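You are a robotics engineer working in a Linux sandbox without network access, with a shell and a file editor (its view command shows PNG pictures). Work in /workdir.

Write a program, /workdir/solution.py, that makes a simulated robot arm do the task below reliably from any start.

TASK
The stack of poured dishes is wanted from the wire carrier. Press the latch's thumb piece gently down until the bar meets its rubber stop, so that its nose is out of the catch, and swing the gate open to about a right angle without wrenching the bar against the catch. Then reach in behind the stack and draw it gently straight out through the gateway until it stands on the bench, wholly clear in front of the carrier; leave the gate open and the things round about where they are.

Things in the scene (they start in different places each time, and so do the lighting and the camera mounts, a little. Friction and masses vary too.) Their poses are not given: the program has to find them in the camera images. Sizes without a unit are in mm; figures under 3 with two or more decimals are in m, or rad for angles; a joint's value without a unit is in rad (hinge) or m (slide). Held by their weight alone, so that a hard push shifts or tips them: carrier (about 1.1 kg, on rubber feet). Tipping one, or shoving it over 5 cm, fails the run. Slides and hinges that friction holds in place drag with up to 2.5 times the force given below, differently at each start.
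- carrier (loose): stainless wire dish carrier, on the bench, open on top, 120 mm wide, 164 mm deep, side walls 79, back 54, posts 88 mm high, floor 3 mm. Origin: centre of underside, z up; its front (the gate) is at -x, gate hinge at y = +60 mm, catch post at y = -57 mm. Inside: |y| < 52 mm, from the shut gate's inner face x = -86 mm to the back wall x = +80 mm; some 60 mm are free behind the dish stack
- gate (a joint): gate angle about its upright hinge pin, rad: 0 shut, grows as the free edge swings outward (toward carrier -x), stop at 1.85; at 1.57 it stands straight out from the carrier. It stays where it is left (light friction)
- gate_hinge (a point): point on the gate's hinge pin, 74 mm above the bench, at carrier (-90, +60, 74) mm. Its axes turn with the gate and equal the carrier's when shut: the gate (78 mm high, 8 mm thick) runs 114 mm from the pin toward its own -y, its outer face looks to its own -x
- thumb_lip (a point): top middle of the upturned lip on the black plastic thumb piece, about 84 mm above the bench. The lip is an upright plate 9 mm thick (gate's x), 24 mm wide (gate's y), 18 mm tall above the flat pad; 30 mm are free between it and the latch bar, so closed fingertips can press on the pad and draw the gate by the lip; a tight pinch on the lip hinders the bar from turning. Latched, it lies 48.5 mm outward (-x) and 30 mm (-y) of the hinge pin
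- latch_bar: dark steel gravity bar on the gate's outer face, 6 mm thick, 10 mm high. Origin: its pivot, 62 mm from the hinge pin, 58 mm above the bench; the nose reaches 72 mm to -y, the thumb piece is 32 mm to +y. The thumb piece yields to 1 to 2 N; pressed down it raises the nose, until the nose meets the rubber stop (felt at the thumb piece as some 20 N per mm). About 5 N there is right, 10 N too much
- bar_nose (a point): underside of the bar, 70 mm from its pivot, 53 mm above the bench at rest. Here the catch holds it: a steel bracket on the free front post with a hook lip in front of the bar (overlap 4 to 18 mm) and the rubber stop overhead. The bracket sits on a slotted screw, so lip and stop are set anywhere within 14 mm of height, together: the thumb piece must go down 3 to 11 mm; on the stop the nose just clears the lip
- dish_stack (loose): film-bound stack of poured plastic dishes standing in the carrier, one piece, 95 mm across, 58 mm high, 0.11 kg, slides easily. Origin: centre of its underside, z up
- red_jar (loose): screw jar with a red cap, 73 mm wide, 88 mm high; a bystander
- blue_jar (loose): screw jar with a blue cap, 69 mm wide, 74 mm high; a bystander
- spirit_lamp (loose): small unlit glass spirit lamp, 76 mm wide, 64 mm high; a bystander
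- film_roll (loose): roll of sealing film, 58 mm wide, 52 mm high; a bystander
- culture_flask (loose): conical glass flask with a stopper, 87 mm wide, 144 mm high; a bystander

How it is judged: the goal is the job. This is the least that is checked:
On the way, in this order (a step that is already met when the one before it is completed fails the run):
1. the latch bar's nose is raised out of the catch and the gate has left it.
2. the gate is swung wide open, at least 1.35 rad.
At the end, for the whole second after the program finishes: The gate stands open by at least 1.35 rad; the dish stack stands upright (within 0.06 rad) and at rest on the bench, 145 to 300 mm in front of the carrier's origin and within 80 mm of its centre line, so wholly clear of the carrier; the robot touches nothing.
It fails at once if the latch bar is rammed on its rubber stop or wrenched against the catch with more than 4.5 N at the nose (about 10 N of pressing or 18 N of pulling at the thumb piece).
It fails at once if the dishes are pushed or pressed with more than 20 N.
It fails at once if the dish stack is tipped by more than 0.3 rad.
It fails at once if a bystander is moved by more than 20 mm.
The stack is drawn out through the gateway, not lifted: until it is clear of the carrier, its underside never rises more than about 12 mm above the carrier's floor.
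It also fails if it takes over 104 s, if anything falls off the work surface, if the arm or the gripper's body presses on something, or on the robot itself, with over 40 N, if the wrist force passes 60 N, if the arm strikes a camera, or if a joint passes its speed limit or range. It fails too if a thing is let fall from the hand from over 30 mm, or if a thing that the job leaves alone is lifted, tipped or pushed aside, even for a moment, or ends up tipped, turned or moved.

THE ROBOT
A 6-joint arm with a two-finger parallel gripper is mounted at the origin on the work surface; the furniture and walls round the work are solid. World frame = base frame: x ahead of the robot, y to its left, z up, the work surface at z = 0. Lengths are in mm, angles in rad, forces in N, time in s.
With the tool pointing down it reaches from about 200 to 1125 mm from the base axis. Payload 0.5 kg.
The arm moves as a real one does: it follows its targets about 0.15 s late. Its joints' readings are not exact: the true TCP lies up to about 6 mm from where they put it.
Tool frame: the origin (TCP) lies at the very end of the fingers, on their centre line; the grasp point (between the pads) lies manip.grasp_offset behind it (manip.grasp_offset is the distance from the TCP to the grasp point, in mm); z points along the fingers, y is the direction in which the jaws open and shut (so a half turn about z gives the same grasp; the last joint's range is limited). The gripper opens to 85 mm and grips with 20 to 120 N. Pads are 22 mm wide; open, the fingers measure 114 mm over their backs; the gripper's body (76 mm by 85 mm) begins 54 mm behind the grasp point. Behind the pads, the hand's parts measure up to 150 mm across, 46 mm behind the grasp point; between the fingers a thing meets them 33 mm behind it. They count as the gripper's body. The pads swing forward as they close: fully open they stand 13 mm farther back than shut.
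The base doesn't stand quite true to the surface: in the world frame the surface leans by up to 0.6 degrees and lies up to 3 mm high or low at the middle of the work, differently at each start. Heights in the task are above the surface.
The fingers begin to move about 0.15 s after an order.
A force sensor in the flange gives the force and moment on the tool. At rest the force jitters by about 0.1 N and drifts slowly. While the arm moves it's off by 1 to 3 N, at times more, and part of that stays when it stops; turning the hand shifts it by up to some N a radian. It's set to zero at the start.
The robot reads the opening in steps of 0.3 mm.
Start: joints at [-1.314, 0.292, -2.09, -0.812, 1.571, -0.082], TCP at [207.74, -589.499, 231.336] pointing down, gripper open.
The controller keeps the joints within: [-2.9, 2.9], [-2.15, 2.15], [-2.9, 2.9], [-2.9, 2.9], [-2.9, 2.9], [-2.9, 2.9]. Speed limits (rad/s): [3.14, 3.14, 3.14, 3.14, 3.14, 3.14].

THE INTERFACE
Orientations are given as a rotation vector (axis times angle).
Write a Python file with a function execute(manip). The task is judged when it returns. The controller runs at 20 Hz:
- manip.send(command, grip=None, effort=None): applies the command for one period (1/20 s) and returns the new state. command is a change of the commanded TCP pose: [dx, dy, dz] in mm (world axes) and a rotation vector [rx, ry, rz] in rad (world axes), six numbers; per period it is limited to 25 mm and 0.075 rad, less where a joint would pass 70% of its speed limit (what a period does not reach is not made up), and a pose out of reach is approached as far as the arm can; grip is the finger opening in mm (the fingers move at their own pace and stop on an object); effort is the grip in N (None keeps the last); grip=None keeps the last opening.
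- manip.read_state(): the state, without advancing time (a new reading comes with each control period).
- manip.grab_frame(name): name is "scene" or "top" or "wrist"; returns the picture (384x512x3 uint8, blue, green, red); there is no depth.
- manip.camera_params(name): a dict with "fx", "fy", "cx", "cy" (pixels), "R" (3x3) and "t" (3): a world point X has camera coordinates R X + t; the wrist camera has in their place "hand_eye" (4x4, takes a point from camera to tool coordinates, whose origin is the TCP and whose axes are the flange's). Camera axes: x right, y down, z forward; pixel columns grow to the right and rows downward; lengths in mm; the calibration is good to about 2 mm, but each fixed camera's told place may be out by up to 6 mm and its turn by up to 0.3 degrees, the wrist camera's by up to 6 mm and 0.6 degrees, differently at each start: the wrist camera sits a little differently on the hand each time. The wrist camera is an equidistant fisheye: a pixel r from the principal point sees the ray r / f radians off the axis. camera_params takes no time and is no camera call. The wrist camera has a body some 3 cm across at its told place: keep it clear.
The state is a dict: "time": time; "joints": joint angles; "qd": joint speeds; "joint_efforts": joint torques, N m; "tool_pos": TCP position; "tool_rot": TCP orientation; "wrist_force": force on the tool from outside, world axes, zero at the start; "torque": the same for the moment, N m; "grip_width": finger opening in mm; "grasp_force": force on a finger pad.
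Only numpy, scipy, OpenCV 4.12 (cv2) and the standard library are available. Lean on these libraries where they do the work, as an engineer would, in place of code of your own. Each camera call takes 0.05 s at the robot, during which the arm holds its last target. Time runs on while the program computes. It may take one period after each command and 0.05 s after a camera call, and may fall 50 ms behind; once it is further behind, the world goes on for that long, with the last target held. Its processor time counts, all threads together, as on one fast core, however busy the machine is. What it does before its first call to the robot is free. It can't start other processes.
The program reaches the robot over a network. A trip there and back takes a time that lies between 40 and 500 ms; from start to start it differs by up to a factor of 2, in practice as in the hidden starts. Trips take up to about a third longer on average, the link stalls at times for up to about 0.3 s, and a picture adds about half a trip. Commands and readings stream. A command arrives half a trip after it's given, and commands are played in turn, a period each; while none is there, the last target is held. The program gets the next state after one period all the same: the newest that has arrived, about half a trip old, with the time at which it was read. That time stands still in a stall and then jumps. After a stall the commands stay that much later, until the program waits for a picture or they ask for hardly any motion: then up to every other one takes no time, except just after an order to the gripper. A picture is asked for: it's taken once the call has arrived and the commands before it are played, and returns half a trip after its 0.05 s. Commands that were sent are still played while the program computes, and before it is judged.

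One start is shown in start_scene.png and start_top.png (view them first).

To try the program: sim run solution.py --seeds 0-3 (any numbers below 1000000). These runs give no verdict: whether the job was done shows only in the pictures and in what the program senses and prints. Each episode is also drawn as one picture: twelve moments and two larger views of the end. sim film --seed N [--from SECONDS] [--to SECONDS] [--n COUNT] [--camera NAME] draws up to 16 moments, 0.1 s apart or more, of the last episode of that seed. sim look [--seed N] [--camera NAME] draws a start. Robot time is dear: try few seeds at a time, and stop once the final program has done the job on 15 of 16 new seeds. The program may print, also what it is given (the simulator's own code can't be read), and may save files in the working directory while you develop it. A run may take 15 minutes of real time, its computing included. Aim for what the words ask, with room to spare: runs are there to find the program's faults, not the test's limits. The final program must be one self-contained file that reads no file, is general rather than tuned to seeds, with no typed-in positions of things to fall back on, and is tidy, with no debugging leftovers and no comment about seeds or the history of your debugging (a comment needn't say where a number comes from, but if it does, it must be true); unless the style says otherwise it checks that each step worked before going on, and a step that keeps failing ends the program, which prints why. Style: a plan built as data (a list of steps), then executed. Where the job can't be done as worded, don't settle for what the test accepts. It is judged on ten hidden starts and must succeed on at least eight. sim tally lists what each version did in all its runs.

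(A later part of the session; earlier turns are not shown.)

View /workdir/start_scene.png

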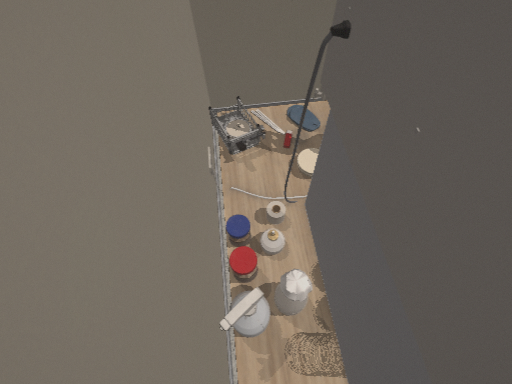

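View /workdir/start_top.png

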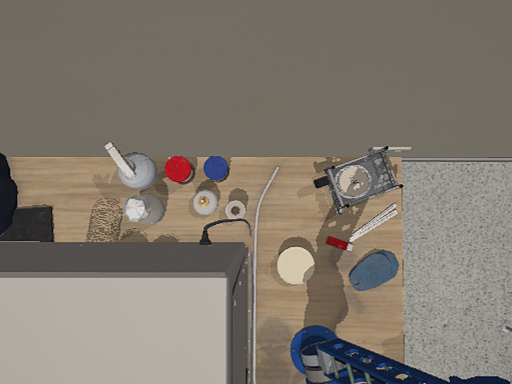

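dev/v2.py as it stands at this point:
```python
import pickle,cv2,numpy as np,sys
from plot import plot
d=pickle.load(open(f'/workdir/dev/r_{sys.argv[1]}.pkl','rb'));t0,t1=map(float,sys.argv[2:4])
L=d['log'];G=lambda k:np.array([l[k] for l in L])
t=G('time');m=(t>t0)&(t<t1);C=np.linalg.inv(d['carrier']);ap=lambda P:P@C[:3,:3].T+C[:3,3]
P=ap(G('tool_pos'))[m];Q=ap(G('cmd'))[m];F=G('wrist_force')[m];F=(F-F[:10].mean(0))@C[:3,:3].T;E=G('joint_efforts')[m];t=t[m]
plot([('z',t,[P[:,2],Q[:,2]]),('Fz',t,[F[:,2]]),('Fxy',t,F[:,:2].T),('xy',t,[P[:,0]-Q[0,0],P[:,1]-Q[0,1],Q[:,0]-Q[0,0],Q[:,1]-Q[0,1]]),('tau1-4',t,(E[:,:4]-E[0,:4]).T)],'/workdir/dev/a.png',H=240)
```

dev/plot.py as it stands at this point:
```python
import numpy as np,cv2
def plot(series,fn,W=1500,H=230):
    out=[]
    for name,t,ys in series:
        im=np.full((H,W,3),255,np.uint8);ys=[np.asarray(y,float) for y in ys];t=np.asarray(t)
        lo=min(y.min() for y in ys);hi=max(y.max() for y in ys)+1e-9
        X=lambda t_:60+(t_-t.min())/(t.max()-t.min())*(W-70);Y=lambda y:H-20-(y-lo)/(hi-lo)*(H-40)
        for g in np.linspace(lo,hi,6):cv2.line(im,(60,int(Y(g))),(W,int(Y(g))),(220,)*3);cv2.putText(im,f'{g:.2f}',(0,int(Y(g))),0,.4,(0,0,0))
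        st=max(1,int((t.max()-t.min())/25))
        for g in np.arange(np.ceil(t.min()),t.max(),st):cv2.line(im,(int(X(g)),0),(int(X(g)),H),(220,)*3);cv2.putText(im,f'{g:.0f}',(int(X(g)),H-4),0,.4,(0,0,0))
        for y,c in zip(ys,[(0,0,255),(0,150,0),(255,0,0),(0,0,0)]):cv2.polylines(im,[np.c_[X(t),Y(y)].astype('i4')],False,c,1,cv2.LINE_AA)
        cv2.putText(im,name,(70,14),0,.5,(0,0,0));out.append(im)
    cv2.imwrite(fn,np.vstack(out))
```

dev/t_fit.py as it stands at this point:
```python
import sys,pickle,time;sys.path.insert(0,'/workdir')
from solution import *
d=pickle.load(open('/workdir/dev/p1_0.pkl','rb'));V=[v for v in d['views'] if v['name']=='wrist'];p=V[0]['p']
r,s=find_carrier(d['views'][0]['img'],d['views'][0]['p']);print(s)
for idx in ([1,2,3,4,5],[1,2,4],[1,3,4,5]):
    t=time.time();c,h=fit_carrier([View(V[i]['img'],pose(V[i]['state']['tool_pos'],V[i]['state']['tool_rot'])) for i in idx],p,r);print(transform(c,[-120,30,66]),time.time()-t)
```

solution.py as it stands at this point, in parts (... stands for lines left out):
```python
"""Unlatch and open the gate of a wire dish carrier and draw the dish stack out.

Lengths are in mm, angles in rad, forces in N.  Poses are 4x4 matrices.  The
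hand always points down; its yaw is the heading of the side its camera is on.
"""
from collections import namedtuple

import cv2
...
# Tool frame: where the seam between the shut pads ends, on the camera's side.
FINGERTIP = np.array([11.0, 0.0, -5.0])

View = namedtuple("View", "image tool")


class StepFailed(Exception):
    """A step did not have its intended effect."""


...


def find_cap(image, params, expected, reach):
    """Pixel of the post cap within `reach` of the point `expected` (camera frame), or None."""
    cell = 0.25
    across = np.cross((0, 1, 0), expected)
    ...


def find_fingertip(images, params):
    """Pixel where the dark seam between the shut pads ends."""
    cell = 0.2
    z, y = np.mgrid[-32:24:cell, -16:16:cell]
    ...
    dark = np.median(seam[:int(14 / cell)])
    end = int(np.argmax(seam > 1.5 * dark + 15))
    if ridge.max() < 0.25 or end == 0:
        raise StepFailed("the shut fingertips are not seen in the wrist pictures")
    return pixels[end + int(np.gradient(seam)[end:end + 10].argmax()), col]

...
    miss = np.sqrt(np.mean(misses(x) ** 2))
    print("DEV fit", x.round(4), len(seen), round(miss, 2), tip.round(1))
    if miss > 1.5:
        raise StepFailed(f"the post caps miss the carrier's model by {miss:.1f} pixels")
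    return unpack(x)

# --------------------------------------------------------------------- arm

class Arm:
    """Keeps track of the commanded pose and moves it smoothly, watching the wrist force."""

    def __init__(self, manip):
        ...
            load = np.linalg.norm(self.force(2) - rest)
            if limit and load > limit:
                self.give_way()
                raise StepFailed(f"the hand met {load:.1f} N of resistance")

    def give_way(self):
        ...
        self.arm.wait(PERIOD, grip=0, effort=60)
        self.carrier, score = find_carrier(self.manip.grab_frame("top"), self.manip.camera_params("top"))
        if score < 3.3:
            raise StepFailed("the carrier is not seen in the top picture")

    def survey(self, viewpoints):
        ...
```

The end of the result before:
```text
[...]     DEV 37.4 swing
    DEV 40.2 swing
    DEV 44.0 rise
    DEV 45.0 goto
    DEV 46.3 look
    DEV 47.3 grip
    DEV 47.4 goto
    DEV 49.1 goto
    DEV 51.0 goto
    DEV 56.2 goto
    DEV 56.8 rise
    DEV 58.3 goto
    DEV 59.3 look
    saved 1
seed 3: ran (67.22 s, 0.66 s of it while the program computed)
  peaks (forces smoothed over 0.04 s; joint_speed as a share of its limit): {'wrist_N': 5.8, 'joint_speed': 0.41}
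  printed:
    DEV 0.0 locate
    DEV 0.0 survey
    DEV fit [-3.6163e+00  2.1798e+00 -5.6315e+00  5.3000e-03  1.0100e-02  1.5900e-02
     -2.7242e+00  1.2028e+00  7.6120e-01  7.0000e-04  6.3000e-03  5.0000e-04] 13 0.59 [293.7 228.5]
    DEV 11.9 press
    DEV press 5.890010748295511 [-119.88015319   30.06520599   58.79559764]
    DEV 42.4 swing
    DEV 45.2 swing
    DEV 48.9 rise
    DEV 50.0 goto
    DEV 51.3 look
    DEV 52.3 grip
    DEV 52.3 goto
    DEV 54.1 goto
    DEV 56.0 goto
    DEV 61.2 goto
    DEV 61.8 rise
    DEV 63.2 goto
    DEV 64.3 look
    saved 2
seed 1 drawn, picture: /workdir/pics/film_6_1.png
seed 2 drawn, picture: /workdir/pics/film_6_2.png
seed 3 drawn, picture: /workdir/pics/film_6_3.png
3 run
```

```bash
cd /workdir/dev; python3 v2.py 3 15 65; cat > v3.py <<'E'
import pickle,cv2,numpy as np,sys
from plot import plot
S=[];ims=[]
for k in sys.argv[1:]:
    d=pickle.load(open(f'/workdir/dev/r_{k}.pkl','rb'))
    L=d['log'];G=lambda k:np.array([l[k] for l in L]);C=np.linalg.inv(d['carrier']);ap=lambda P:P@C[:3,:3].T+C[:3,3]
    t=G('time');P=ap(G('tool_pos'));Q=ap(G('cmd'));F=G('wrist_force')@C[:3,:3].T
    i0=np.argmax(Q[:,2]<72);i1=i0+np.argmax(Q[i0:,1]>34)
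    F=F-F[i0-10:i0+5].mean(0);f=np.convolve(F[:,2],np.ones(5)/5,'same')
    ic=i0+np.argmax(f[i0:]>.8);print(k,'contact z',P[ic,2].round(2),'yield',f[ic+10:ic+40].mean().round(2),'peak',f[i0:i1+40].max().round(2),'q6max',G('joints')[:,5].max().round(2),'q1max',G('joints')[:,0].max().round(2),'carrier',d['carrier'][:3,3].round(1),np.degrees(np.arctan2(*d['carrier'][1::-1,0])).round())
    m=slice(i1-110,i1+50);S+=[(f'{k} F',t[m],F[m].T),('dpos',t[m],np.clip((P[m]-P[i1-40])*[1,1,5],-8,8).T)]
    W=[v['img'] for v in d['views'] if v['name']=='wrist'];ims.append(np.hstack(W[-3:]))
plot(S,'b.png',H=190);cv2.imwrite('c.png',np.vstack(ims))
E
python3 v3.py 3 1 2
```

View /workdir/dev/a.png

View /workdir/dev/b.png

View /workdir/dev/c.png

View /workdir/pics/film_6_1.png

```text
3 contact z 65.57 yield 1.05 peak 5.85 q6max 2.41 q1max 0.18 carrier [486.2 -47.5  -2.4] -58.0
1 contact z 66.49 yield 1.21 peak 5.67 q6max 2.62 q1max 0.08 carrier [ 473.3 -107.9   -5.9] -78.0
2 contact z 65.83 yield 1.16 peak 5.72 q6max 2.43 q1max 0.04 carrier [ 464.7 -113.8   -5.6] -67.0
```

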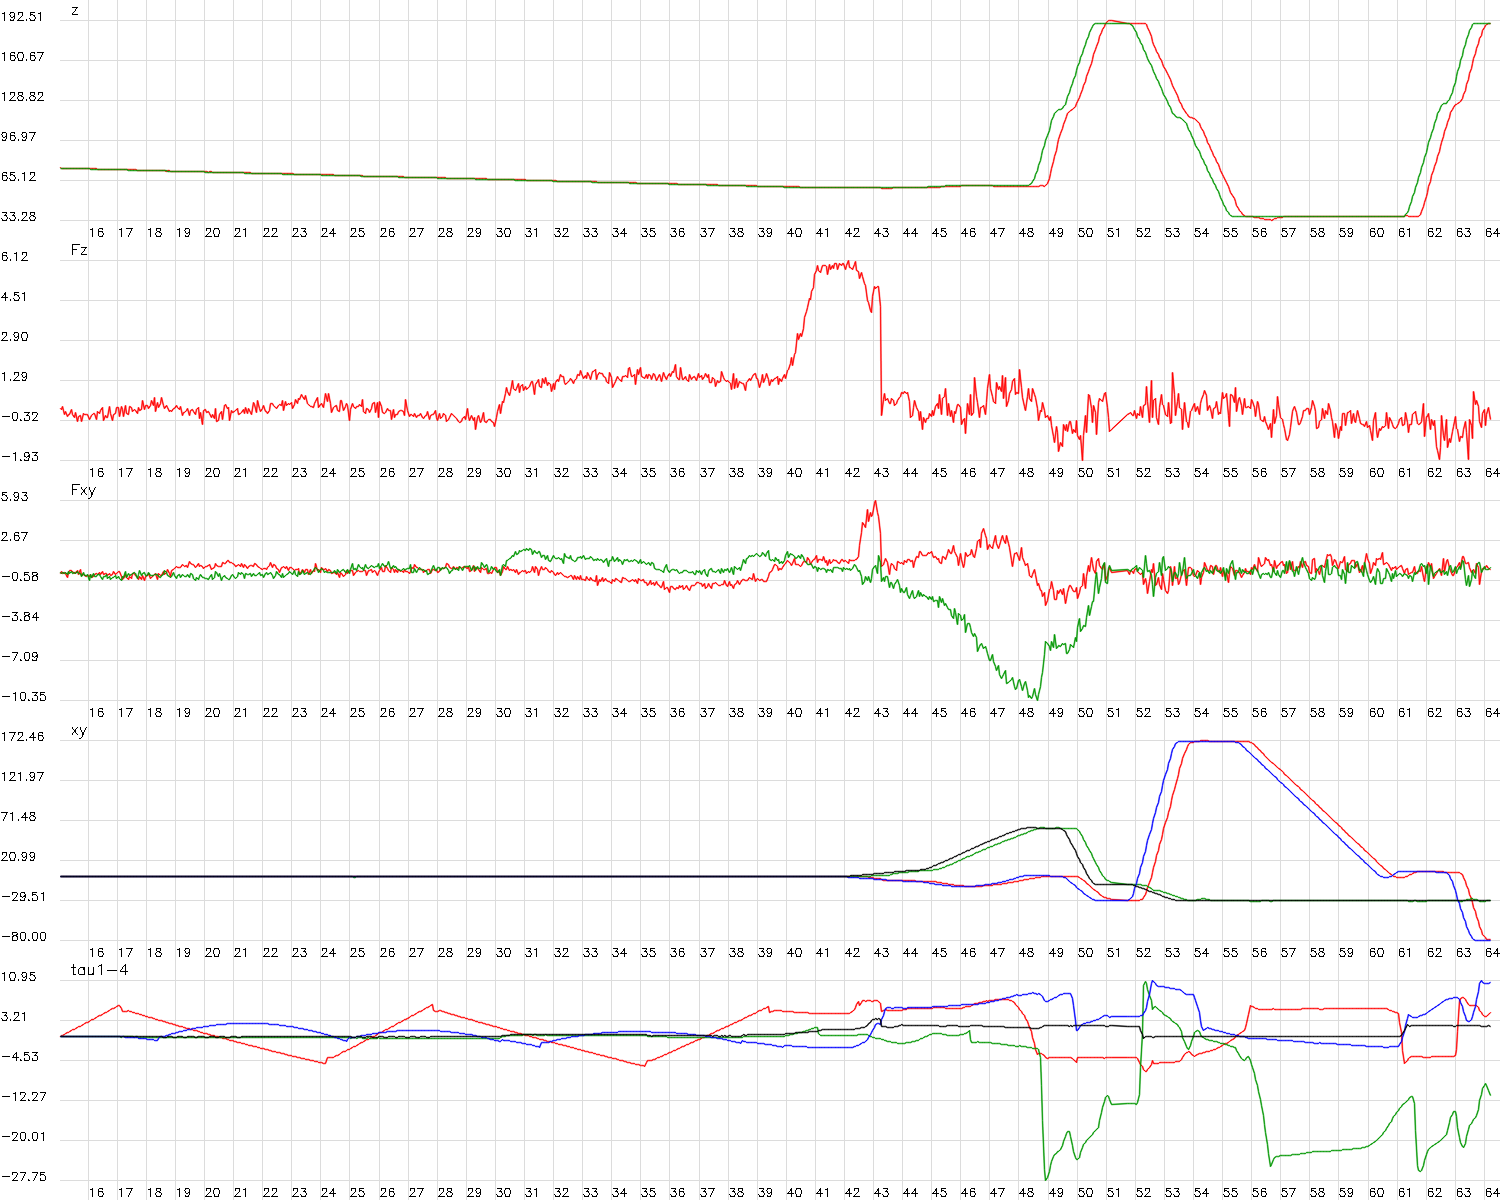

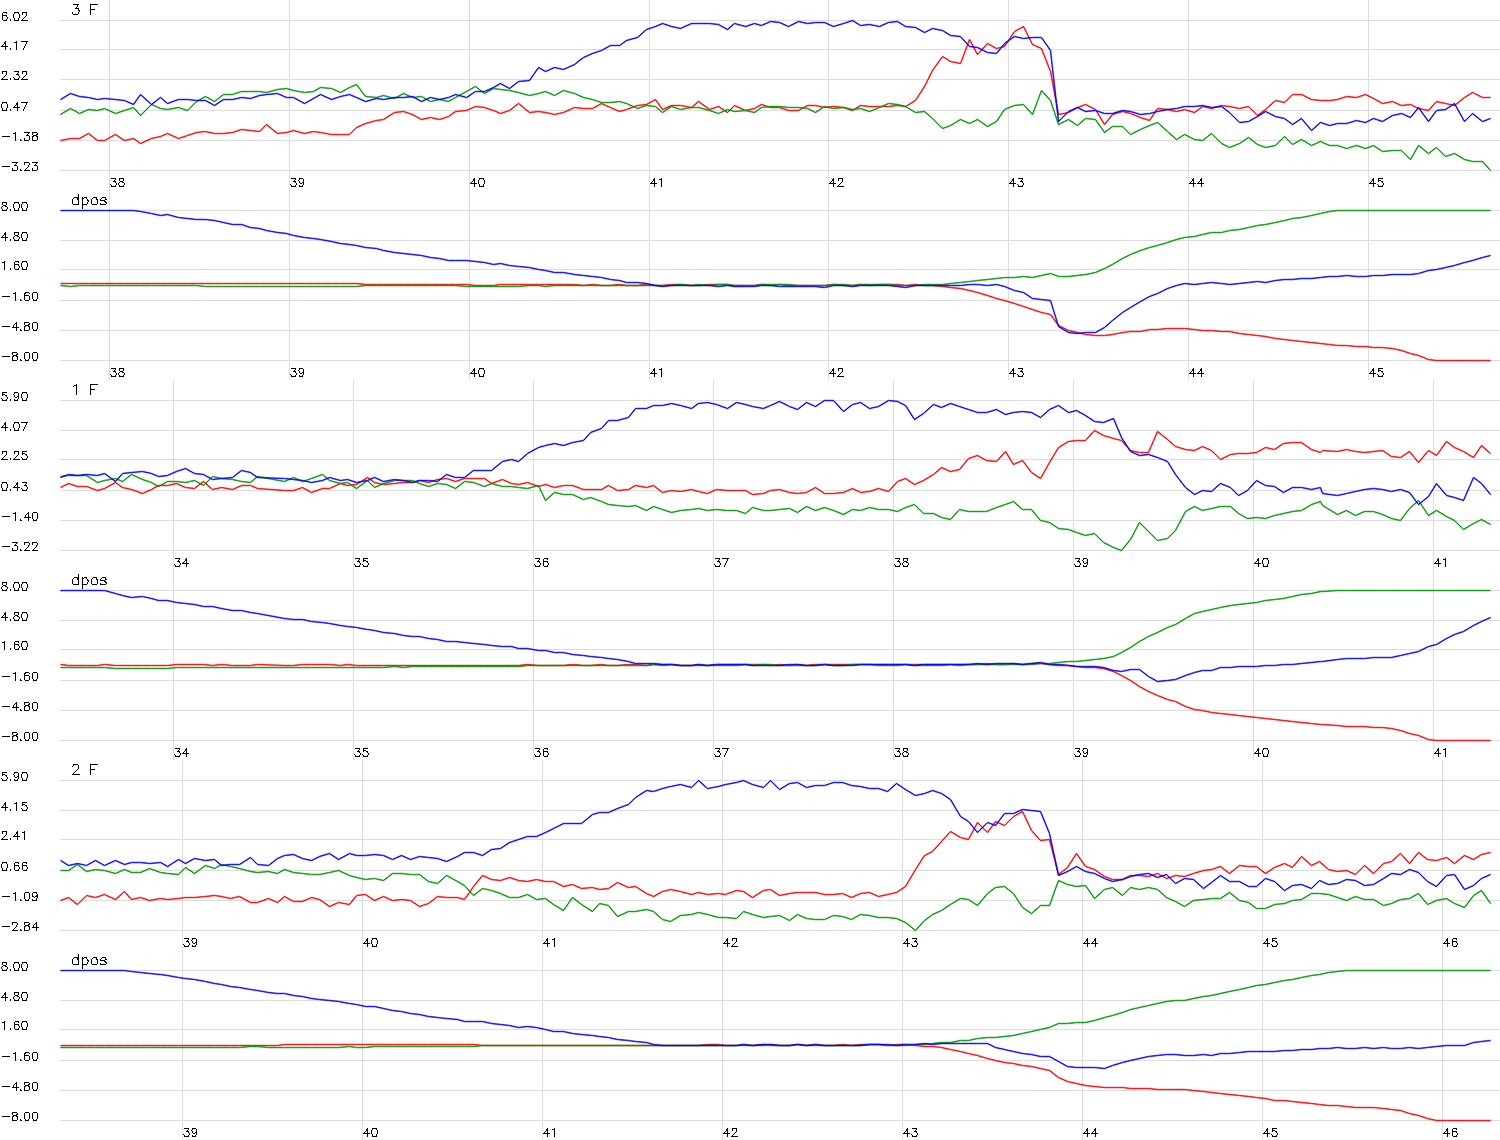

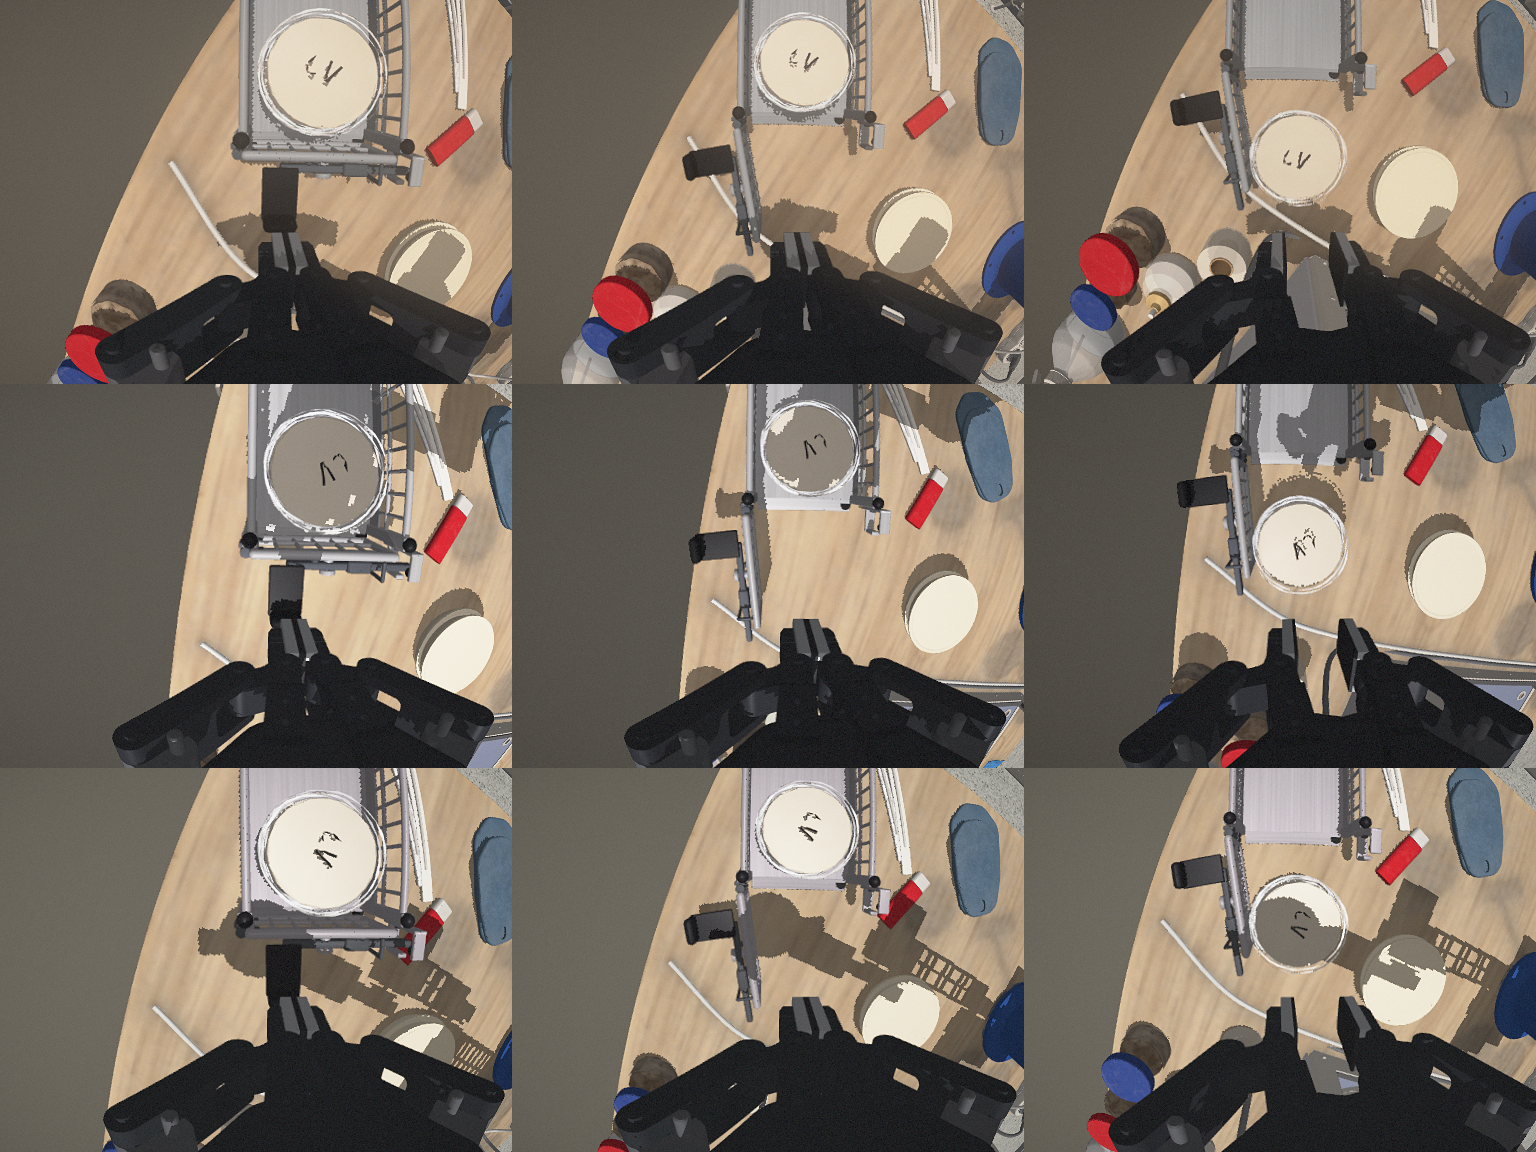

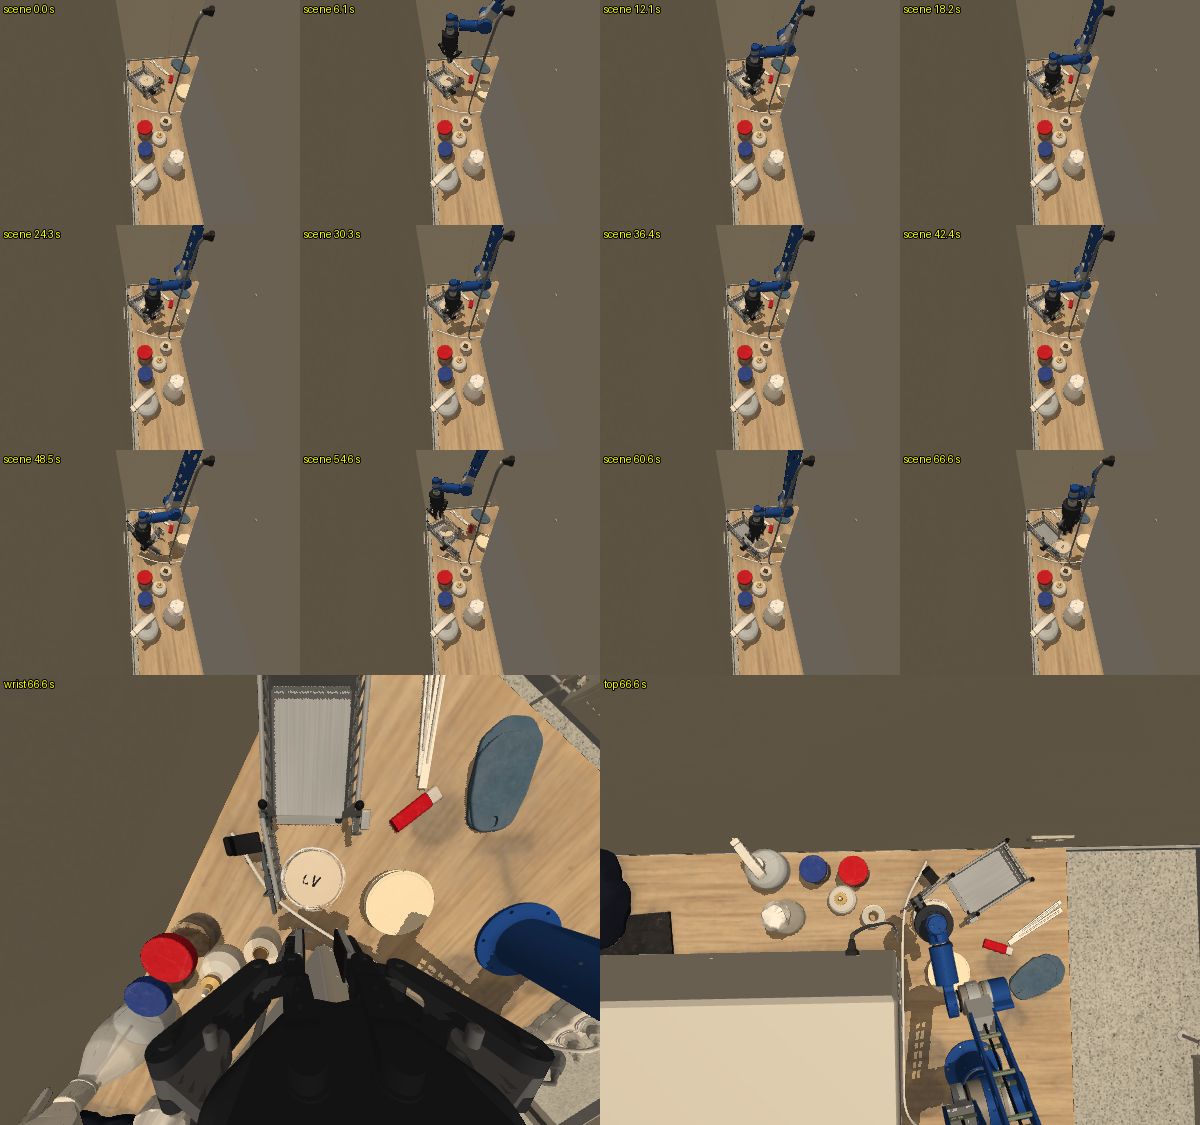

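```bash
cd /workdir; cat > solution.py <<'E'
"""Unlatch and open the gate of a wire dish carrier and draw the dish stack out.

The job is the list PLAN at the end of this file; execute() works through it.
Lengths are in mm, angles in rad, forces in N, and poses are 4x4 matrices.
The hand always points down; its yaw is the heading of its camera's side.
"""
from collections import Counter, namedtuple

import cv2
import numpy as np
from scipy.ndimage import gaussian_filter1d
from scipy.optimize import least_squares
from scipy.spatial.transform import Rotation

PERIOD = 0.05
TRIES = 3

# Carrier frame.
CAPS = np.array([[x, y, 85.0] for x in (-80, 80) for y in (57, -57)])  # black balls on the posts
CAP_RADIUS = 5.25
HINGE = np.array([-90.0, 60.0, 0.0])
BACK_WALL = 80.0
STACK_RADIUS = 47.5
STACK_TOP = 59.5
CLEAR_HEIGHT = 120.0  # fingertips at this height pass over all of the carrier

# Gate frame, with its origin on the bench under the hinge pin.
THUMB_MIDDLE = np.array([-36.0, -30.0, 0.0])
PAD_HEIGHT = 66.0
PRESS_SPOT = np.array([-30.0, -32.0])  # fingertips on the pad, just short of the lip
PULL_SPOT = np.array([-33.5, -32.0])   # fingertips against the lip
FREE_ANGLE = 0.15                      # beyond this gate angle the nose has left the catch

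# Tool frame.
SEAM_END = np.array([11.0, 0.0, -5.0])  # where the wrist camera sees the seam of the shut pads end
PAD_HALF_WIDTH = 11.0
WRIST_RANGE = 2.65                      # the part of the last joint's range that is used

# How far a fit may move the carrier (shift, turn) and the wrist camera (shift, turn).
SURVEY_SPREAD = np.repeat([20, 5, 0.01, 0.1, 4, 0.007], [2, 1, 2, 1, 3, 3])
RECHECK_SPREAD = np.repeat([10, 0.5, 0.001, 0.05, 0.01, 0.0001], [2, 1, 2, 1, 3, 3])

View = namedtuple("View", "image tool")


class StepFailed(Exception):
    """A step did not have its intended effect."""


# ---------------------------------------------------------------- geometry

def pose(position, rotvec=(0, 0, 0)):
    matrix = np.eye(4)
    matrix[:3, :3] = Rotation.from_rotvec(rotvec).as_matrix()
    matrix[:3, 3] = position
    return matrix


def transform(matrix, points):
    return np.asarray(points, float) @ matrix[:3, :3].T + matrix[:3, 3]


def heading(matrix):
    return np.arctan2(matrix[1, 0], matrix[0, 0])


def on_gate(angle, points):
    """Carrier coordinates of points of the gate when it is open by `angle`."""
    return transform(pose(HINGE, (0, 0, -angle)), points)


def level_grid(xs, ys, height):
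    return np.stack(np.meshgrid(xs, ys, [height], indexing="ij"), axis=-1)[:, :, 0]


def pinhole(lens, world_points):
    p = world_points @ lens["R"].T + lens["t"]
    return p[..., :2] / p[..., 2:] * (lens["fx"], lens["fy"]) + (lens["cx"], lens["cy"])


def fisheye(lens, camera_points):
    sideways, ahead = camera_points[..., :2], camera_points[..., 2:]
    off_axis = np.linalg.norm(sideways, axis=-1, keepdims=True) + 1e-9
    ray = sideways / off_axis * np.arctan2(off_axis, ahead)
    return ray * (lens["fx"], lens["fy"]) + (lens["cx"], lens["cy"])


# ------------------------------------------------------------------ vision

def brightness(picture):
    return picture.max(axis=2).astype(np.float32)


def sample(image, pixels):
    return cv2.remap(image, pixels.astype(np.float32), None, cv2.INTER_LINEAR,
                     borderMode=cv2.BORDER_REPLICATE)


def find_carrier(image, lens):
    """Rough carrier pose from a fixed camera: the best match of four black caps and the thumb piece."""
    cell, margin = 2.0, 80
    xs, ys = np.arange(150, 800, cell), np.arange(-500, 500, cell)
    plan = sample(np.log(image + 15), pinhole(lens, level_grid(xs, ys, CAPS[0, 2])))

    def disc(size):
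        return cv2.getStructuringElement(cv2.MORPH_ELLIPSE, (size, size))

    def dark_spots(blur, size, ceiling):
        depth = cv2.morphologyEx(cv2.GaussianBlur(plan, (0, 0), blur), cv2.MORPH_BLACKHAT, disc(size))
        return np.pad(np.minimum(depth, ceiling), margin)

    small, large = dark_spots(1.0, 11, 0.7), cv2.erode(dark_spots(2.5, 25, 1.0), disc(5))
    marks = [(small, cap) for cap in CAPS] + [(large, on_gate(0, THUMB_MIDDLE))]
    best_score, best_pose = 0.0, None
    for yaw in np.radians(np.arange(-180, 180, 2)):
        turn = pose((0, 0, 0), (0, 0, yaw))
        votes = []
        for spots, point in marks:
            i, j = np.rint(transform(turn, point)[:2] / cell).astype(int) + margin
            votes.append(spots[i:i + len(xs), j:j + len(ys)])
        score = sum(votes) + 2 * np.minimum.reduce(votes)
        i, j = np.unravel_index(score.argmax(), score.shape)
        if score[i, j] > best_score:
            best_score, best_pose = score[i, j], pose((xs[i], ys[j], 0), (0, 0, yaw))
    print("DEV coarse", best_score)
    if best_score < 3.0:
        raise StepFailed("the carrier is not seen in the top picture")
    return best_pose


def find_circle(patch, cell, radius, width, harmonic):
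    """Score and index of the centre of the best circular edge in a patch.

    Harmonic 1 asks for a dark disc, harmonic 2 for edges of either sign.
    """
    smooth = cv2.GaussianBlur(patch, (0, 0), 1.5)
    slope = (cv2.Sobel(smooth, -1, 1, 0) + 1j * cv2.Sobel(smooth, -1, 0, 1)) / 8
    edges = (slope / (np.abs(slope) + 2.5)) ** harmonic
    half = int((radius + 3 * width) / cell)
    down, right = np.mgrid[-half:half + 1, -half:half + 1] * cell
    ring = np.exp(-0.5 * ((np.hypot(down, right) - radius) / width) ** 2)
    ring = ring / ring.sum() * np.exp(1j * harmonic * np.arctan2(down, right))
    field, template = (np.dstack([a.real, a.imag]).astype(np.float32) for a in (edges, ring))
    _, score, _, (col, row) = cv2.minMaxLoc(cv2.matchTemplate(field, template, cv2.TM_CCORR))
    return score, (row + half, col + half)


def find_cap(image, lens, expected, reach):
    """Pixel of the post cap within `reach` of the point `expected` (camera frame), or None."""
    cell = 0.25
    across = np.cross((0, 1, 0), expected)
    along = np.cross(expected, across)
    grid = np.arange(-reach - CAP_RADIUS - 2, reach + CAP_RADIUS + 2, cell)
    pixels = fisheye(lens, expected + grid[None, :, None] * across / np.linalg.norm(across)
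                     + grid[:, None, None] * along / np.linalg.norm(along))
    score, centre = find_circle(sample(image, pixels), cell, CAP_RADIUS, 0.5, harmonic=1)
    return pixels[centre] if score > 0.45 else None


def find_seam_end(images, lens):
    """Pixel where the dark seam between the shut pads ends."""
    cell = 0.2
    z, y = np.mgrid[-32:24:cell, -16:16:cell]
    face = np.stack([np.full_like(y, SEAM_END[0]), y, z], axis=-1)
    pixels = fisheye(lens, transform(np.linalg.inv(lens["hand_eye"]), face))
    # The fingers stay put in the picture, so the brightest of all views outlines them.
    patch = sample(np.max(images, axis=0), pixels)
    shank, side = int(12 / cell), int(3.6 / cell)
    stripes = gaussian_filter1d(np.log(patch[:shank].mean(axis=0) + 5), 4)
    groove = np.minimum(stripes[:-2 * side], stripes[2 * side:]) - stripes[side:-side]
    col = groove.argmax() + side
    seam = gaussian_filter1d(patch[:, col - 3:col + 4].mean(axis=1), 2)
    end = np.argmax(seam > 1.5 * np.median(seam[:shank]) + 15)
    print("DEV seam", groove.max(), end)
    if groove.max() < 0.15 or end < shank:
        raise StepFailed("the shut fingertips are not seen in the wrist pictures")
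    return pixels[end + np.gradient(seam)[end:end + 10].argmax(), col]


def fit_carrier(views, lens, carrier, hand_eye, spread, seam_end=None):
    """Correct the carrier's and the wrist camera's poses to fit the caps and the fingertips seen."""
    def corrected(x):
        return carrier @ pose(x[:3], x[3:6]), hand_eye @ pose(x[6:9], x[9:])

    def caps_in_cameras(x):
        carrier_now, hand_eye_now = corrected(x)
        return np.array([transform(np.linalg.inv(view.tool @ hand_eye_now) @ carrier_now, CAPS)
                         for view in views])

    def cap_misses(x, seen):
        expected = fisheye(lens, caps_in_cameras(x))
        return np.concatenate([expected[key] - pixel for key, pixel in seen.items()])

    def residuals(x, seen):
        terms = [cap_misses(x, seen) / 0.5, x / spread]
        if seam_end is not None:
            expected = fisheye(lens, transform(np.linalg.inv(corrected(x)[1]), SEAM_END))
            terms.append((expected - seam_end) / 0.3)
        return np.concatenate(terms)

    x = np.zeros(12)
    for reach in (22, 4):
        caps = caps_in_cameras(x)
        found = {(i, k): find_cap(views[i].image, lens, caps[i, k], reach)
                 for i, k in np.ndindex(caps.shape[:2])}
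        seen = {key: pixel for key, pixel in found.items() if pixel is not None}
        if len(seen) < 2 * len(views):
            raise StepFailed(f"only {len(seen)} post caps are seen in {len(views)} wrist picture(s)")
        x = least_squares(residuals, x, args=(seen,), loss="soft_l1", x_scale=spread).x
    miss = np.sqrt(np.mean(cap_misses(x, seen) ** 2))
    print("DEV fit", x[[0, 1, 2, 6, 7, 8]].round(1), len(seen), round(miss, 2))
    if miss > 1.5:
        raise StepFailed(f"the post caps miss the carrier's model by {miss:.1f} pixels")
    return corrected(x)


def find_gate(seen_at):
    """Gate angle at which the black thumb pad stands out best from what lies beside it.

    seen_at(points) gives the picture's brightness at points of the carrier's frame.
    """
    offsets = np.arange(-15.5, 16)
    strip = level_grid(np.arange(-36, -16), THUMB_MIDDLE[1] + offsets, PAD_HEIGHT)
    angles = np.arange(-0.1, 1.95, 0.01)
    profiles = np.log([seen_at(on_gate(angle, strip)).mean(axis=0) + 5 for angle in angles])
    beside = np.minimum(profiles[:, offsets < -12].mean(axis=1), profiles[:, offsets > 12].mean(axis=1))
    contrast = beside - profiles[:, np.abs(offsets) < 12].mean(axis=1)
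    print("DEV gate", contrast.max())
    if contrast.max() < 0.2:
        raise StepFailed("the thumb piece is not seen")
    return angles[contrast.argmax()]


def find_stack(seen_at):
    """Centre of the stack's rim in the carrier's frame, sought along the way out."""
    cell = 0.5
    grid = level_grid(np.arange(-280, 90, cell), np.arange(-85, 85, cell), STACK_TOP)
    score, centre = find_circle(seen_at(grid), cell, STACK_RADIUS - 2, 2.0, harmonic=2)
    print("DEV stack", score)
    if score < 0.1:
        raise StepFailed("the dish stack is not seen")
    return grid[centre][:2]


# --------------------------------------------------------------------- arm

class Arm:
    """Keeps track of the commanded pose and moves it smoothly, watching the wrist force."""

    def __init__(self, manip):
        self.manip = manip
        self.state = manip.read_state()
        self.position = self.state["tool_pos"].copy()
        self.yaw = heading(self.measured())
        self.bias = np.zeros(3)  # the part of the force sensor's offset that turns with the hand
        self.forces = [self.state["wrist_force"]]

    def measured(self):
        return pose(self.state["tool_pos"], self.state["tool_rot"])

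    def force(self, periods):
        return np.mean(self.forces[-periods:], axis=0)

    def fit_bias(self, states):
        """Find the turning offset from states read in free air at different yaws."""
        turns = Rotation.from_rotvec([state["tool_rot"] for state in states]).as_matrix()
        rows = np.vstack([np.hstack([turn[:2, :2], np.eye(2)]) for turn in turns])
        readings = np.concatenate([state["wrist_force"][:2] for state in states])
        self.bias[:2] = np.linalg.lstsq(rows, readings)[0][:2]
        self.wait(0.2)

    def command(self, position, yaw, **grip):
        self.state = self.manip.send([*(position - self.position), 0, 0, yaw - self.yaw], **grip)
        self.position, self.yaw = position, yaw
        self.forces.append(self.state["wrist_force"] - self.measured()[:3, :3] @ self.bias)

    def wait(self, seconds, **grip):
        for _ in range(round(seconds / PERIOD)):
            self.command(self.position, self.yaw, **grip)

    def follow(self, path, seconds, limit=np.inf, axes=(1, 1, 1)):
        """Run along path(0..1) -> (position, yaw); give way if the force on `axes` changes by over `limit`."""
        ramp = 0.3
        times = np.arange(0.5, np.ceil((seconds + ramp) / PERIOD)) * PERIOD
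        speeds = np.minimum(1, np.minimum(times, times[::-1]) / ramp)
        before = self.force(4)
        for share in np.cumsum(speeds) / speeds.sum():
            self.command(*path(share))
            load = np.linalg.norm((self.force(3) - before) * axes)
            if load > limit:
                self.give_way()
                raise StepFailed(f"the hand met {load:.1f} N of resistance")

    def give_way(self):
        """Take back the motion that the arm has not yet been seen to carry out."""
        target = self.state["tool_pos"]
        for remaining in (2, 1):
            self.command(self.position + (target - self.position) / remaining, self.yaw)
        self.wait(0.6)

    def move(self, position, yaw, speed, limit=np.inf):
        start, start_yaw = self.position, self.yaw
        shift, turn = position - start, yaw - start_yaw
        seconds = max(np.linalg.norm(shift) / speed, abs(turn) / 1.3, 0.3)
        self.follow(lambda s: (start + s * shift, start_yaw + s * turn), seconds, limit)

    def look(self):
        self.wait(0.5)
        image = brightness(self.manip.grab_frame("wrist"))
        self.state = self.manip.read_state()
        self.position = self.state["tool_pos"].copy()
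        return View(image, self.measured())


# ------------------------------------------------------------------- steps

class Job:
    """What is known of the scene, and the steps of the plan.  Points are in the carrier's frame."""

    def __init__(self, manip):
        self.manip = manip
        self.arm = Arm(manip)
        self.lens = manip.camera_params("wrist")
        self.hand_eye = self.lens["hand_eye"]
        self.carrier = None
        self.gate = 0.0
        self.stack = None

    def hand(self):
        return transform(np.linalg.inv(self.carrier), self.arm.position)

    def go(self, point, turn=0.0, speed=200, limit=np.inf):
        self.arm.move(transform(self.carrier, point), heading(self.carrier) + turn, speed, limit)

    def lift(self):
        x, y, z = self.hand()
        if z < CLEAR_HEIGHT:
            self.go((x, y, CLEAR_HEIGHT), self.arm.yaw - heading(self.carrier), speed=70)

    def turn_gate(self, angle, rate, rise, limit):
        """Lead the lip round the hinge to `angle`, turning the hand along as far as the wrist allows."""
        start, start_yaw, height = self.gate, self.arm.yaw, self.hand()[2]
        turn = min(0.85 * (angle - start), WRIST_RANGE - self.arm.state["joints"][5])

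        def path(s):
            point = on_gate(start + s * (angle - start), (*PULL_SPOT, height + rise * min(1, 3 * s)))
            return transform(self.carrier, point), start_yaw - s * turn

        self.arm.follow(path, abs(angle - start) / rate, limit, axes=(1, 1, 0))
        self.gate = angle

    def locate(self):
        self.arm.wait(PERIOD, grip=0, effort=60)
        image = brightness(self.manip.grab_frame("top"))
        self.carrier = find_carrier(image, self.manip.camera_params("top"))

    def survey(self, viewpoints):
        """Seeing the caps with the hand turned three ways fixes both the carrier and the camera's mount."""
        views, states = [], []
        for point, turn in viewpoints:
            self.go(point, turn, speed=250)
            views.append(self.arm.look())
            states.append(self.arm.state)
        seam_end = find_seam_end([view.image for view in views], self.lens)
        self.carrier, self.hand_eye = fit_carrier(views, self.lens, self.carrier, self.lens["hand_eye"],
                                                  SURVEY_SPREAD, seam_end)
        self.arm.fit_bias(states)

    def inspect(self, viewpoint):
        """Lift the hand away and measure the carrier, the gate and the stack afresh."""
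        self.lift()
        self.go(viewpoint)
        view = self.arm.look()
        self.carrier, _ = fit_carrier([view], self.lens, self.carrier, self.hand_eye, RECHECK_SPREAD)
        to_camera = np.linalg.inv(view.tool @ self.hand_eye) @ self.carrier

        def seen_at(points):
            return sample(view.image, fisheye(self.lens, transform(to_camera, points)))

        angle = find_gate(seen_at)
        self.gate = angle if angle > FREE_ANGLE else 0.0
        self.stack = find_stack(seen_at)
        print("DEV seen", angle, self.stack)

    def approach_pad(self, gap):
        """Bring the shut fingertips down beside the lip to `gap` above the pad."""
        turn = -0.75 * self.gate
        self.go(on_gate(self.gate, (*PRESS_SPOT, CLEAR_HEIGHT)), turn)
        self.go(on_gate(self.gate, (*PRESS_SPOT, PAD_HEIGHT + 25)), turn, speed=60)
        self.go(on_gate(self.gate, (*PRESS_SPOT, PAD_HEIGHT + gap)), turn, speed=10, limit=4)

    def press(self, speed, depth, trigger, hold):
        """Creep down until the force climbs on the rubber stop, and stay there.

        The joints stick and then jump when they reverse, so the hand only ever goes down.
        """
        if self.gate > FREE_ANGLE:
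            return
        arm = self.arm
        stride = -self.carrier[:3, 2] * speed * PERIOD
        start = len(arm.forces)
        for _ in range(30):
            arm.command(arm.position + stride, arm.yaw)
        free = arm.force(12)[2]
        while True:
            arm.command(arm.position + stride, arm.yaw)
            now = arm.force(2)[2]
            lately = np.median(arm.forces[start:][-50:-15], axis=0)[2]
            if now - free > trigger and now - lately > trigger / 2:
                break
            if self.hand()[2] < PAD_HEIGHT - depth:
                raise StepFailed("the bar did not meet its stop")
        # The arm runs about half a second behind the command: take that lead back.
        arm.command(arm.position - stride * 0.55 / PERIOD, arm.yaw)
        arm.wait(1.0)
        held = arm.force(6)[2] - free
        print("DEV press", held, self.hand()[2])
        if not hold[0] < held < hold[1]:
            raise StepFailed(f"the thumb piece is held with {held:.1f} N")

    def unlatch(self, angle, rate, limit):
        """Slide straight to the lip, which keeps the bar's tilt, then ease the nose out of the catch."""
        if self.gate > FREE_ANGLE:
            return
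        pressed = self.arm.force(6)[2]
        self.go(on_gate(0, (*PULL_SPOT, self.hand()[2])), speed=3, limit=limit)
        self.turn_gate(angle, rate, rise=0, limit=limit)
        self.arm.wait(0.4)
        print("DEV relief", pressed - self.arm.force(4)[2])
        if pressed - self.arm.force(4)[2] < 1.5:
            raise StepFailed("the nose is still under the rubber stop")

    def swing(self, angle, rate, rise, limit):
        self.turn_gate(angle, rate, rise, limit)
        self.arm.wait(0.3)

    def check_gate(self, at_least):
        if self.gate < at_least:
            raise StepFailed(f"the gate is open by only {self.gate:.2f} rad")

    def reach_behind(self, opening, height, limit):
        """Lower the slightly parted fingers between the stack and the back wall."""
        room = BACK_WALL - (self.stack[0] + STACK_RADIUS)
        if room < 2 * PAD_HALF_WIDTH + 10:
            raise StepFailed(f"only {room:.0f} mm are free behind the stack")
        x = self.stack[0] + STACK_RADIUS + min(room / 2, 30)
        self.arm.wait(PERIOD, grip=opening)
        self.go((x, 0, CLEAR_HEIGHT))
        self.arm.wait(0.5)
        self.go((x, 0, height), speed=40, limit=limit)

    def draw_out(self, distance, speed, limit):
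        """Push the stack along the centre line, cradled between the two fingers, and let go of it."""
        x, height = -distance + STACK_RADIUS + PAD_HALF_WIDTH - 2, self.hand()[2]
        self.go((x, 0, height), speed=speed, limit=limit)
        self.go((x + 10, 0, height), speed=speed)

    def check_stack(self, ahead, aside):
        x, y = self.stack
        if not ahead[0] < -x < ahead[1] or abs(y) > aside:
            raise StepFailed(f"the stack stands {-x:.0f} mm ahead and {y:.0f} mm aside")


# -------------------------------------------------------------------- plan

# When a step fails, the scene is inspected if the step says so, and the plan resumes at `redo`.
Step = namedtuple("Step", "name action settings redo reinspect", defaults=(False,))

OVER_GATE = (-110, 15, 205)
OVER_BENCH = (-185, 15, 215)

PLAN = [
    Step("find the carrier", Job.locate, {}, redo="find the carrier"),
    Step("survey the carrier", Job.survey,
         dict(viewpoints=[((-15, 0, 225), np.pi), ((-20, -40, 160), np.pi / 2),
                          ((-60, 0, 180), 0), ((-125, 30, 125), 0)]),
         redo="survey the carrier"),
    Step("approach the thumb piece", Job.approach_pad, dict(gap=5),
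         redo="approach the thumb piece", reinspect=True),
    Step("press the bar to its stop", Job.press, dict(speed=0.5, depth=13, trigger=3.8, hold=(3.2, 8.0)),
         redo="approach the thumb piece", reinspect=True),
    Step("draw the nose out of the catch", Job.unlatch, dict(angle=0.22, rate=0.07, limit=9),
         redo="approach the thumb piece", reinspect=True),
    Step("swing the gate open", Job.swing, dict(angle=1.64, rate=0.35, rise=1.5, limit=11),
         redo="approach the thumb piece", reinspect=True),
    Step("look at the gate", Job.inspect, dict(viewpoint=OVER_GATE), redo="look at the gate"),
    Step("check the gate", Job.check_gate, dict(at_least=1.45), redo="approach the thumb piece"),
    Step("reach behind the stack", Job.reach_behind, dict(opening=24, height=38, limit=6),
         redo="reach behind the stack", reinspect=True),
    Step("draw the stack out", Job.draw_out, dict(distance=175, speed=30, limit=7),
         redo="reach behind the stack", reinspect=True),
    Step("look at the result", Job.inspect, dict(viewpoint=OVER_BENCH), redo="look at the result"),
    Step("check the stack", Job.check_stack, dict(ahead=(160, 280), aside=40), redo="reach behind the stack"),
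    Step("check that the gate is still open", Job.check_gate, dict(at_least=1.4), redo="look at the result"),
]


def execute(manip):
    job = Job(manip)
    names = [step.name for step in PLAN]
    failures = Counter()
    index, reinspect = 0, False
    while index < len(PLAN):
        step = PLAN[index]
        print("DEV", round(job.arm.state["time"], 1), step.name)
        try:
            if reinspect:
                job.inspect(OVER_GATE)
                reinspect = False
            step.action(job, **step.settings)
            index += 1
        except StepFailed as reason:
            failures[step.name] += 1
            print(f"Could not {step.name}: {reason}.")
            if failures[step.name] == TRIES:
                print(f"Giving up after {TRIES} tries.")
                if job.carrier is not None:
                    job.lift()
                return
            index, reinspect = names.index(step.redo), step.reinspect
    print(f"Done: the gate is open by {job.gate:.2f} rad and the stack stands "
          f"{-job.stack[0]:.0f} mm in front of the carrier's origin.")
E
cat > dev/t_fit.py <<'E'
import sys,pickle,time;sys.path.insert(0,'/workdir')
from solution import *
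ims=[]
for k in sys.argv[1:]:
    d=pickle.load(open(f'/workdir/dev/r_{k}.pkl','rb'));V=[v for v in d['views'] if v['name']=='wrist'];p=V[0]['p'];print('==',k)
    r=find_carrier(brightness(d['views'][0]['img']),d['views'][0]['p'])
    W=[View(brightness(v['img']),pose(v['state']['tool_pos'],v['state']['tool_rot'])) for v in V]
    t=time.time();c,h=fit_carrier(W[:4],p,r,p['hand_eye'],SURVEY_SPREAD,find_seam_end([w.image for w in W[:4]],p));print(transform(np.linalg.inv(d['carrier'])@c,[-120,30,66]).round(2),time.time()-t)
    for w in [W[2]]+W[4:]:
        t=time.time();c2,_=fit_carrier([w],p,c,h,RECHECK_SPREAD);M=np.linalg.inv(w.tool@h)@c2
        seen=lambda P:sample(w.image,fisheye(p,transform(M,P)))
        g=find_gate(seen);s=find_stack(seen);print('   ->',round(g,2),s,round(time.time()-t,2))
        im=cv2.cvtColor(w.image.astype('u1'),8);a=np.linspace(0,6.3,40)
        for P in (np.c_[s[0]+47.5*np.cos(a),s[1]+47.5*np.sin(a),a*0+59.5],on_gate(g,[[0,0,76],[0,-114,76]])):
            cv2.polylines(im,[(fisheye(p,transform(M,P))*16).astype('i4')],False,(0,0,255),1,16,4)
        ims.append(im[:280,110:430])
while len(ims)%5:ims.append(ims[0]*0)
cv2.imwrite('/workdir/dev/a.png',np.vstack([np.hstack(ims[i:i+5]) for i in range(0,len(ims),5)]))
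E
python3 dev/t_fit.py 0 1 2 3
```

View /workdir/dev/a.png

```text
== 0
DEV coarse 5.2
DEV seam 0.8648267 115
DEV fit [-5.3 -0.7 -2.1 -4.3 -1.2 -0.5] 13 0.6
[-120.14   29.92   73.5 ] 0.7325611114501953
DEV fit [-0.2  0.9  0.3  0.  -0.   0. ] 4 0.16
DEV gate 0.9625268
DEV stack 0.4242123067378998
   -> 0.01 [-29.   4.] 0.54
== 1
DEV coarse 5.2
DEV seam 1.0115638 110
DEV fit [-4.5 -1.8 -5.9 -1.7 -2.3 -3.1] 13 0.58
[-120.   30.   66.] 0.6684873104095459
DEV fit [-0.1  0.7  0.2  0.  -0.   0. ] 4 0.16
DEV gate 0.61536646
DEV stack 0.4339260160923004
   -> -0.0 [-27.5   2. ] 0.68
DEV fit [-1.3  0.3 -0.1  0.   0.  -0. ] 2 0.21
DEV gate 0.76811695
DEV stack 0.408450186252594
   -> 1.43 [-31.   1.] 0.28
DEV fit [-0.7  0.3 -0.1 -0.   0.  -0. ] 2 0.21
DEV gate 0.94627666
DEV stack 0.33763840794563293
   -> 1.45 [-174.    0.] 0.27
== 2
DEV coarse 4.907557
DEV seam 0.8468759 145
DEV fit [-3.6  2.1 -5.6 -2.5  1.1  0.5] 13 0.62
[-119.94   29.9    66.12] 0.5360255241394043
DEV fit [-0.1  0.7  0.3 -0.  -0.   0. ] 4 0.18
DEV gate 0.9649048
DEV stack 0.398536741733551
   -> -0.01 [-33.   -0.5] 0.29
DEV fit [-1.6  1.6 -0.1  0.   0.  -0. ] 2 0.21
DEV gate 0.4276533
DEV stack 0.38571780920028687
   -> 1.42 [-35.  -3.] 0.41
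DEV fit [-1.6  1.8 -0.1  0.   0.  -0. ] 2 0.21
DEV gate 0.69150877
DEV stack 0.34819474816322327
   -> 1.41 [-172.5   -3. ] 0.57
== 3
DEV coarse 5.11486
DEV seam 0.6821325 125
DEV fit [ 4.7 -2.8 -2.4  2.1 -0.5 -1.9] 13 0.58
[-120.   30.   66.] 0.538034200668335
DEV fit [-0.2  0.6  0.2  0.  -0.   0. ] 4 0.11
DEV gate 0.9528749
DEV stack 0.3747907280921936
   -> -0.02 [-30.   0.] 0.25
DEV fit [-1.7  2.4 -0.1  0.   0.  -0. ] 2 0.19
DEV gate 0.81101227
DEV stack 0.3985573947429657
   -> 1.37 [-33.5   2. ] 0.28
DEV fit [-1.7  2.7 -0.1  0.   0.  -0. ] 2 0.2
DEV gate 0.66433764
DEV stack 0.29506850242614746
   -> 1.37 [-174.5   -6. ] 0.23
```

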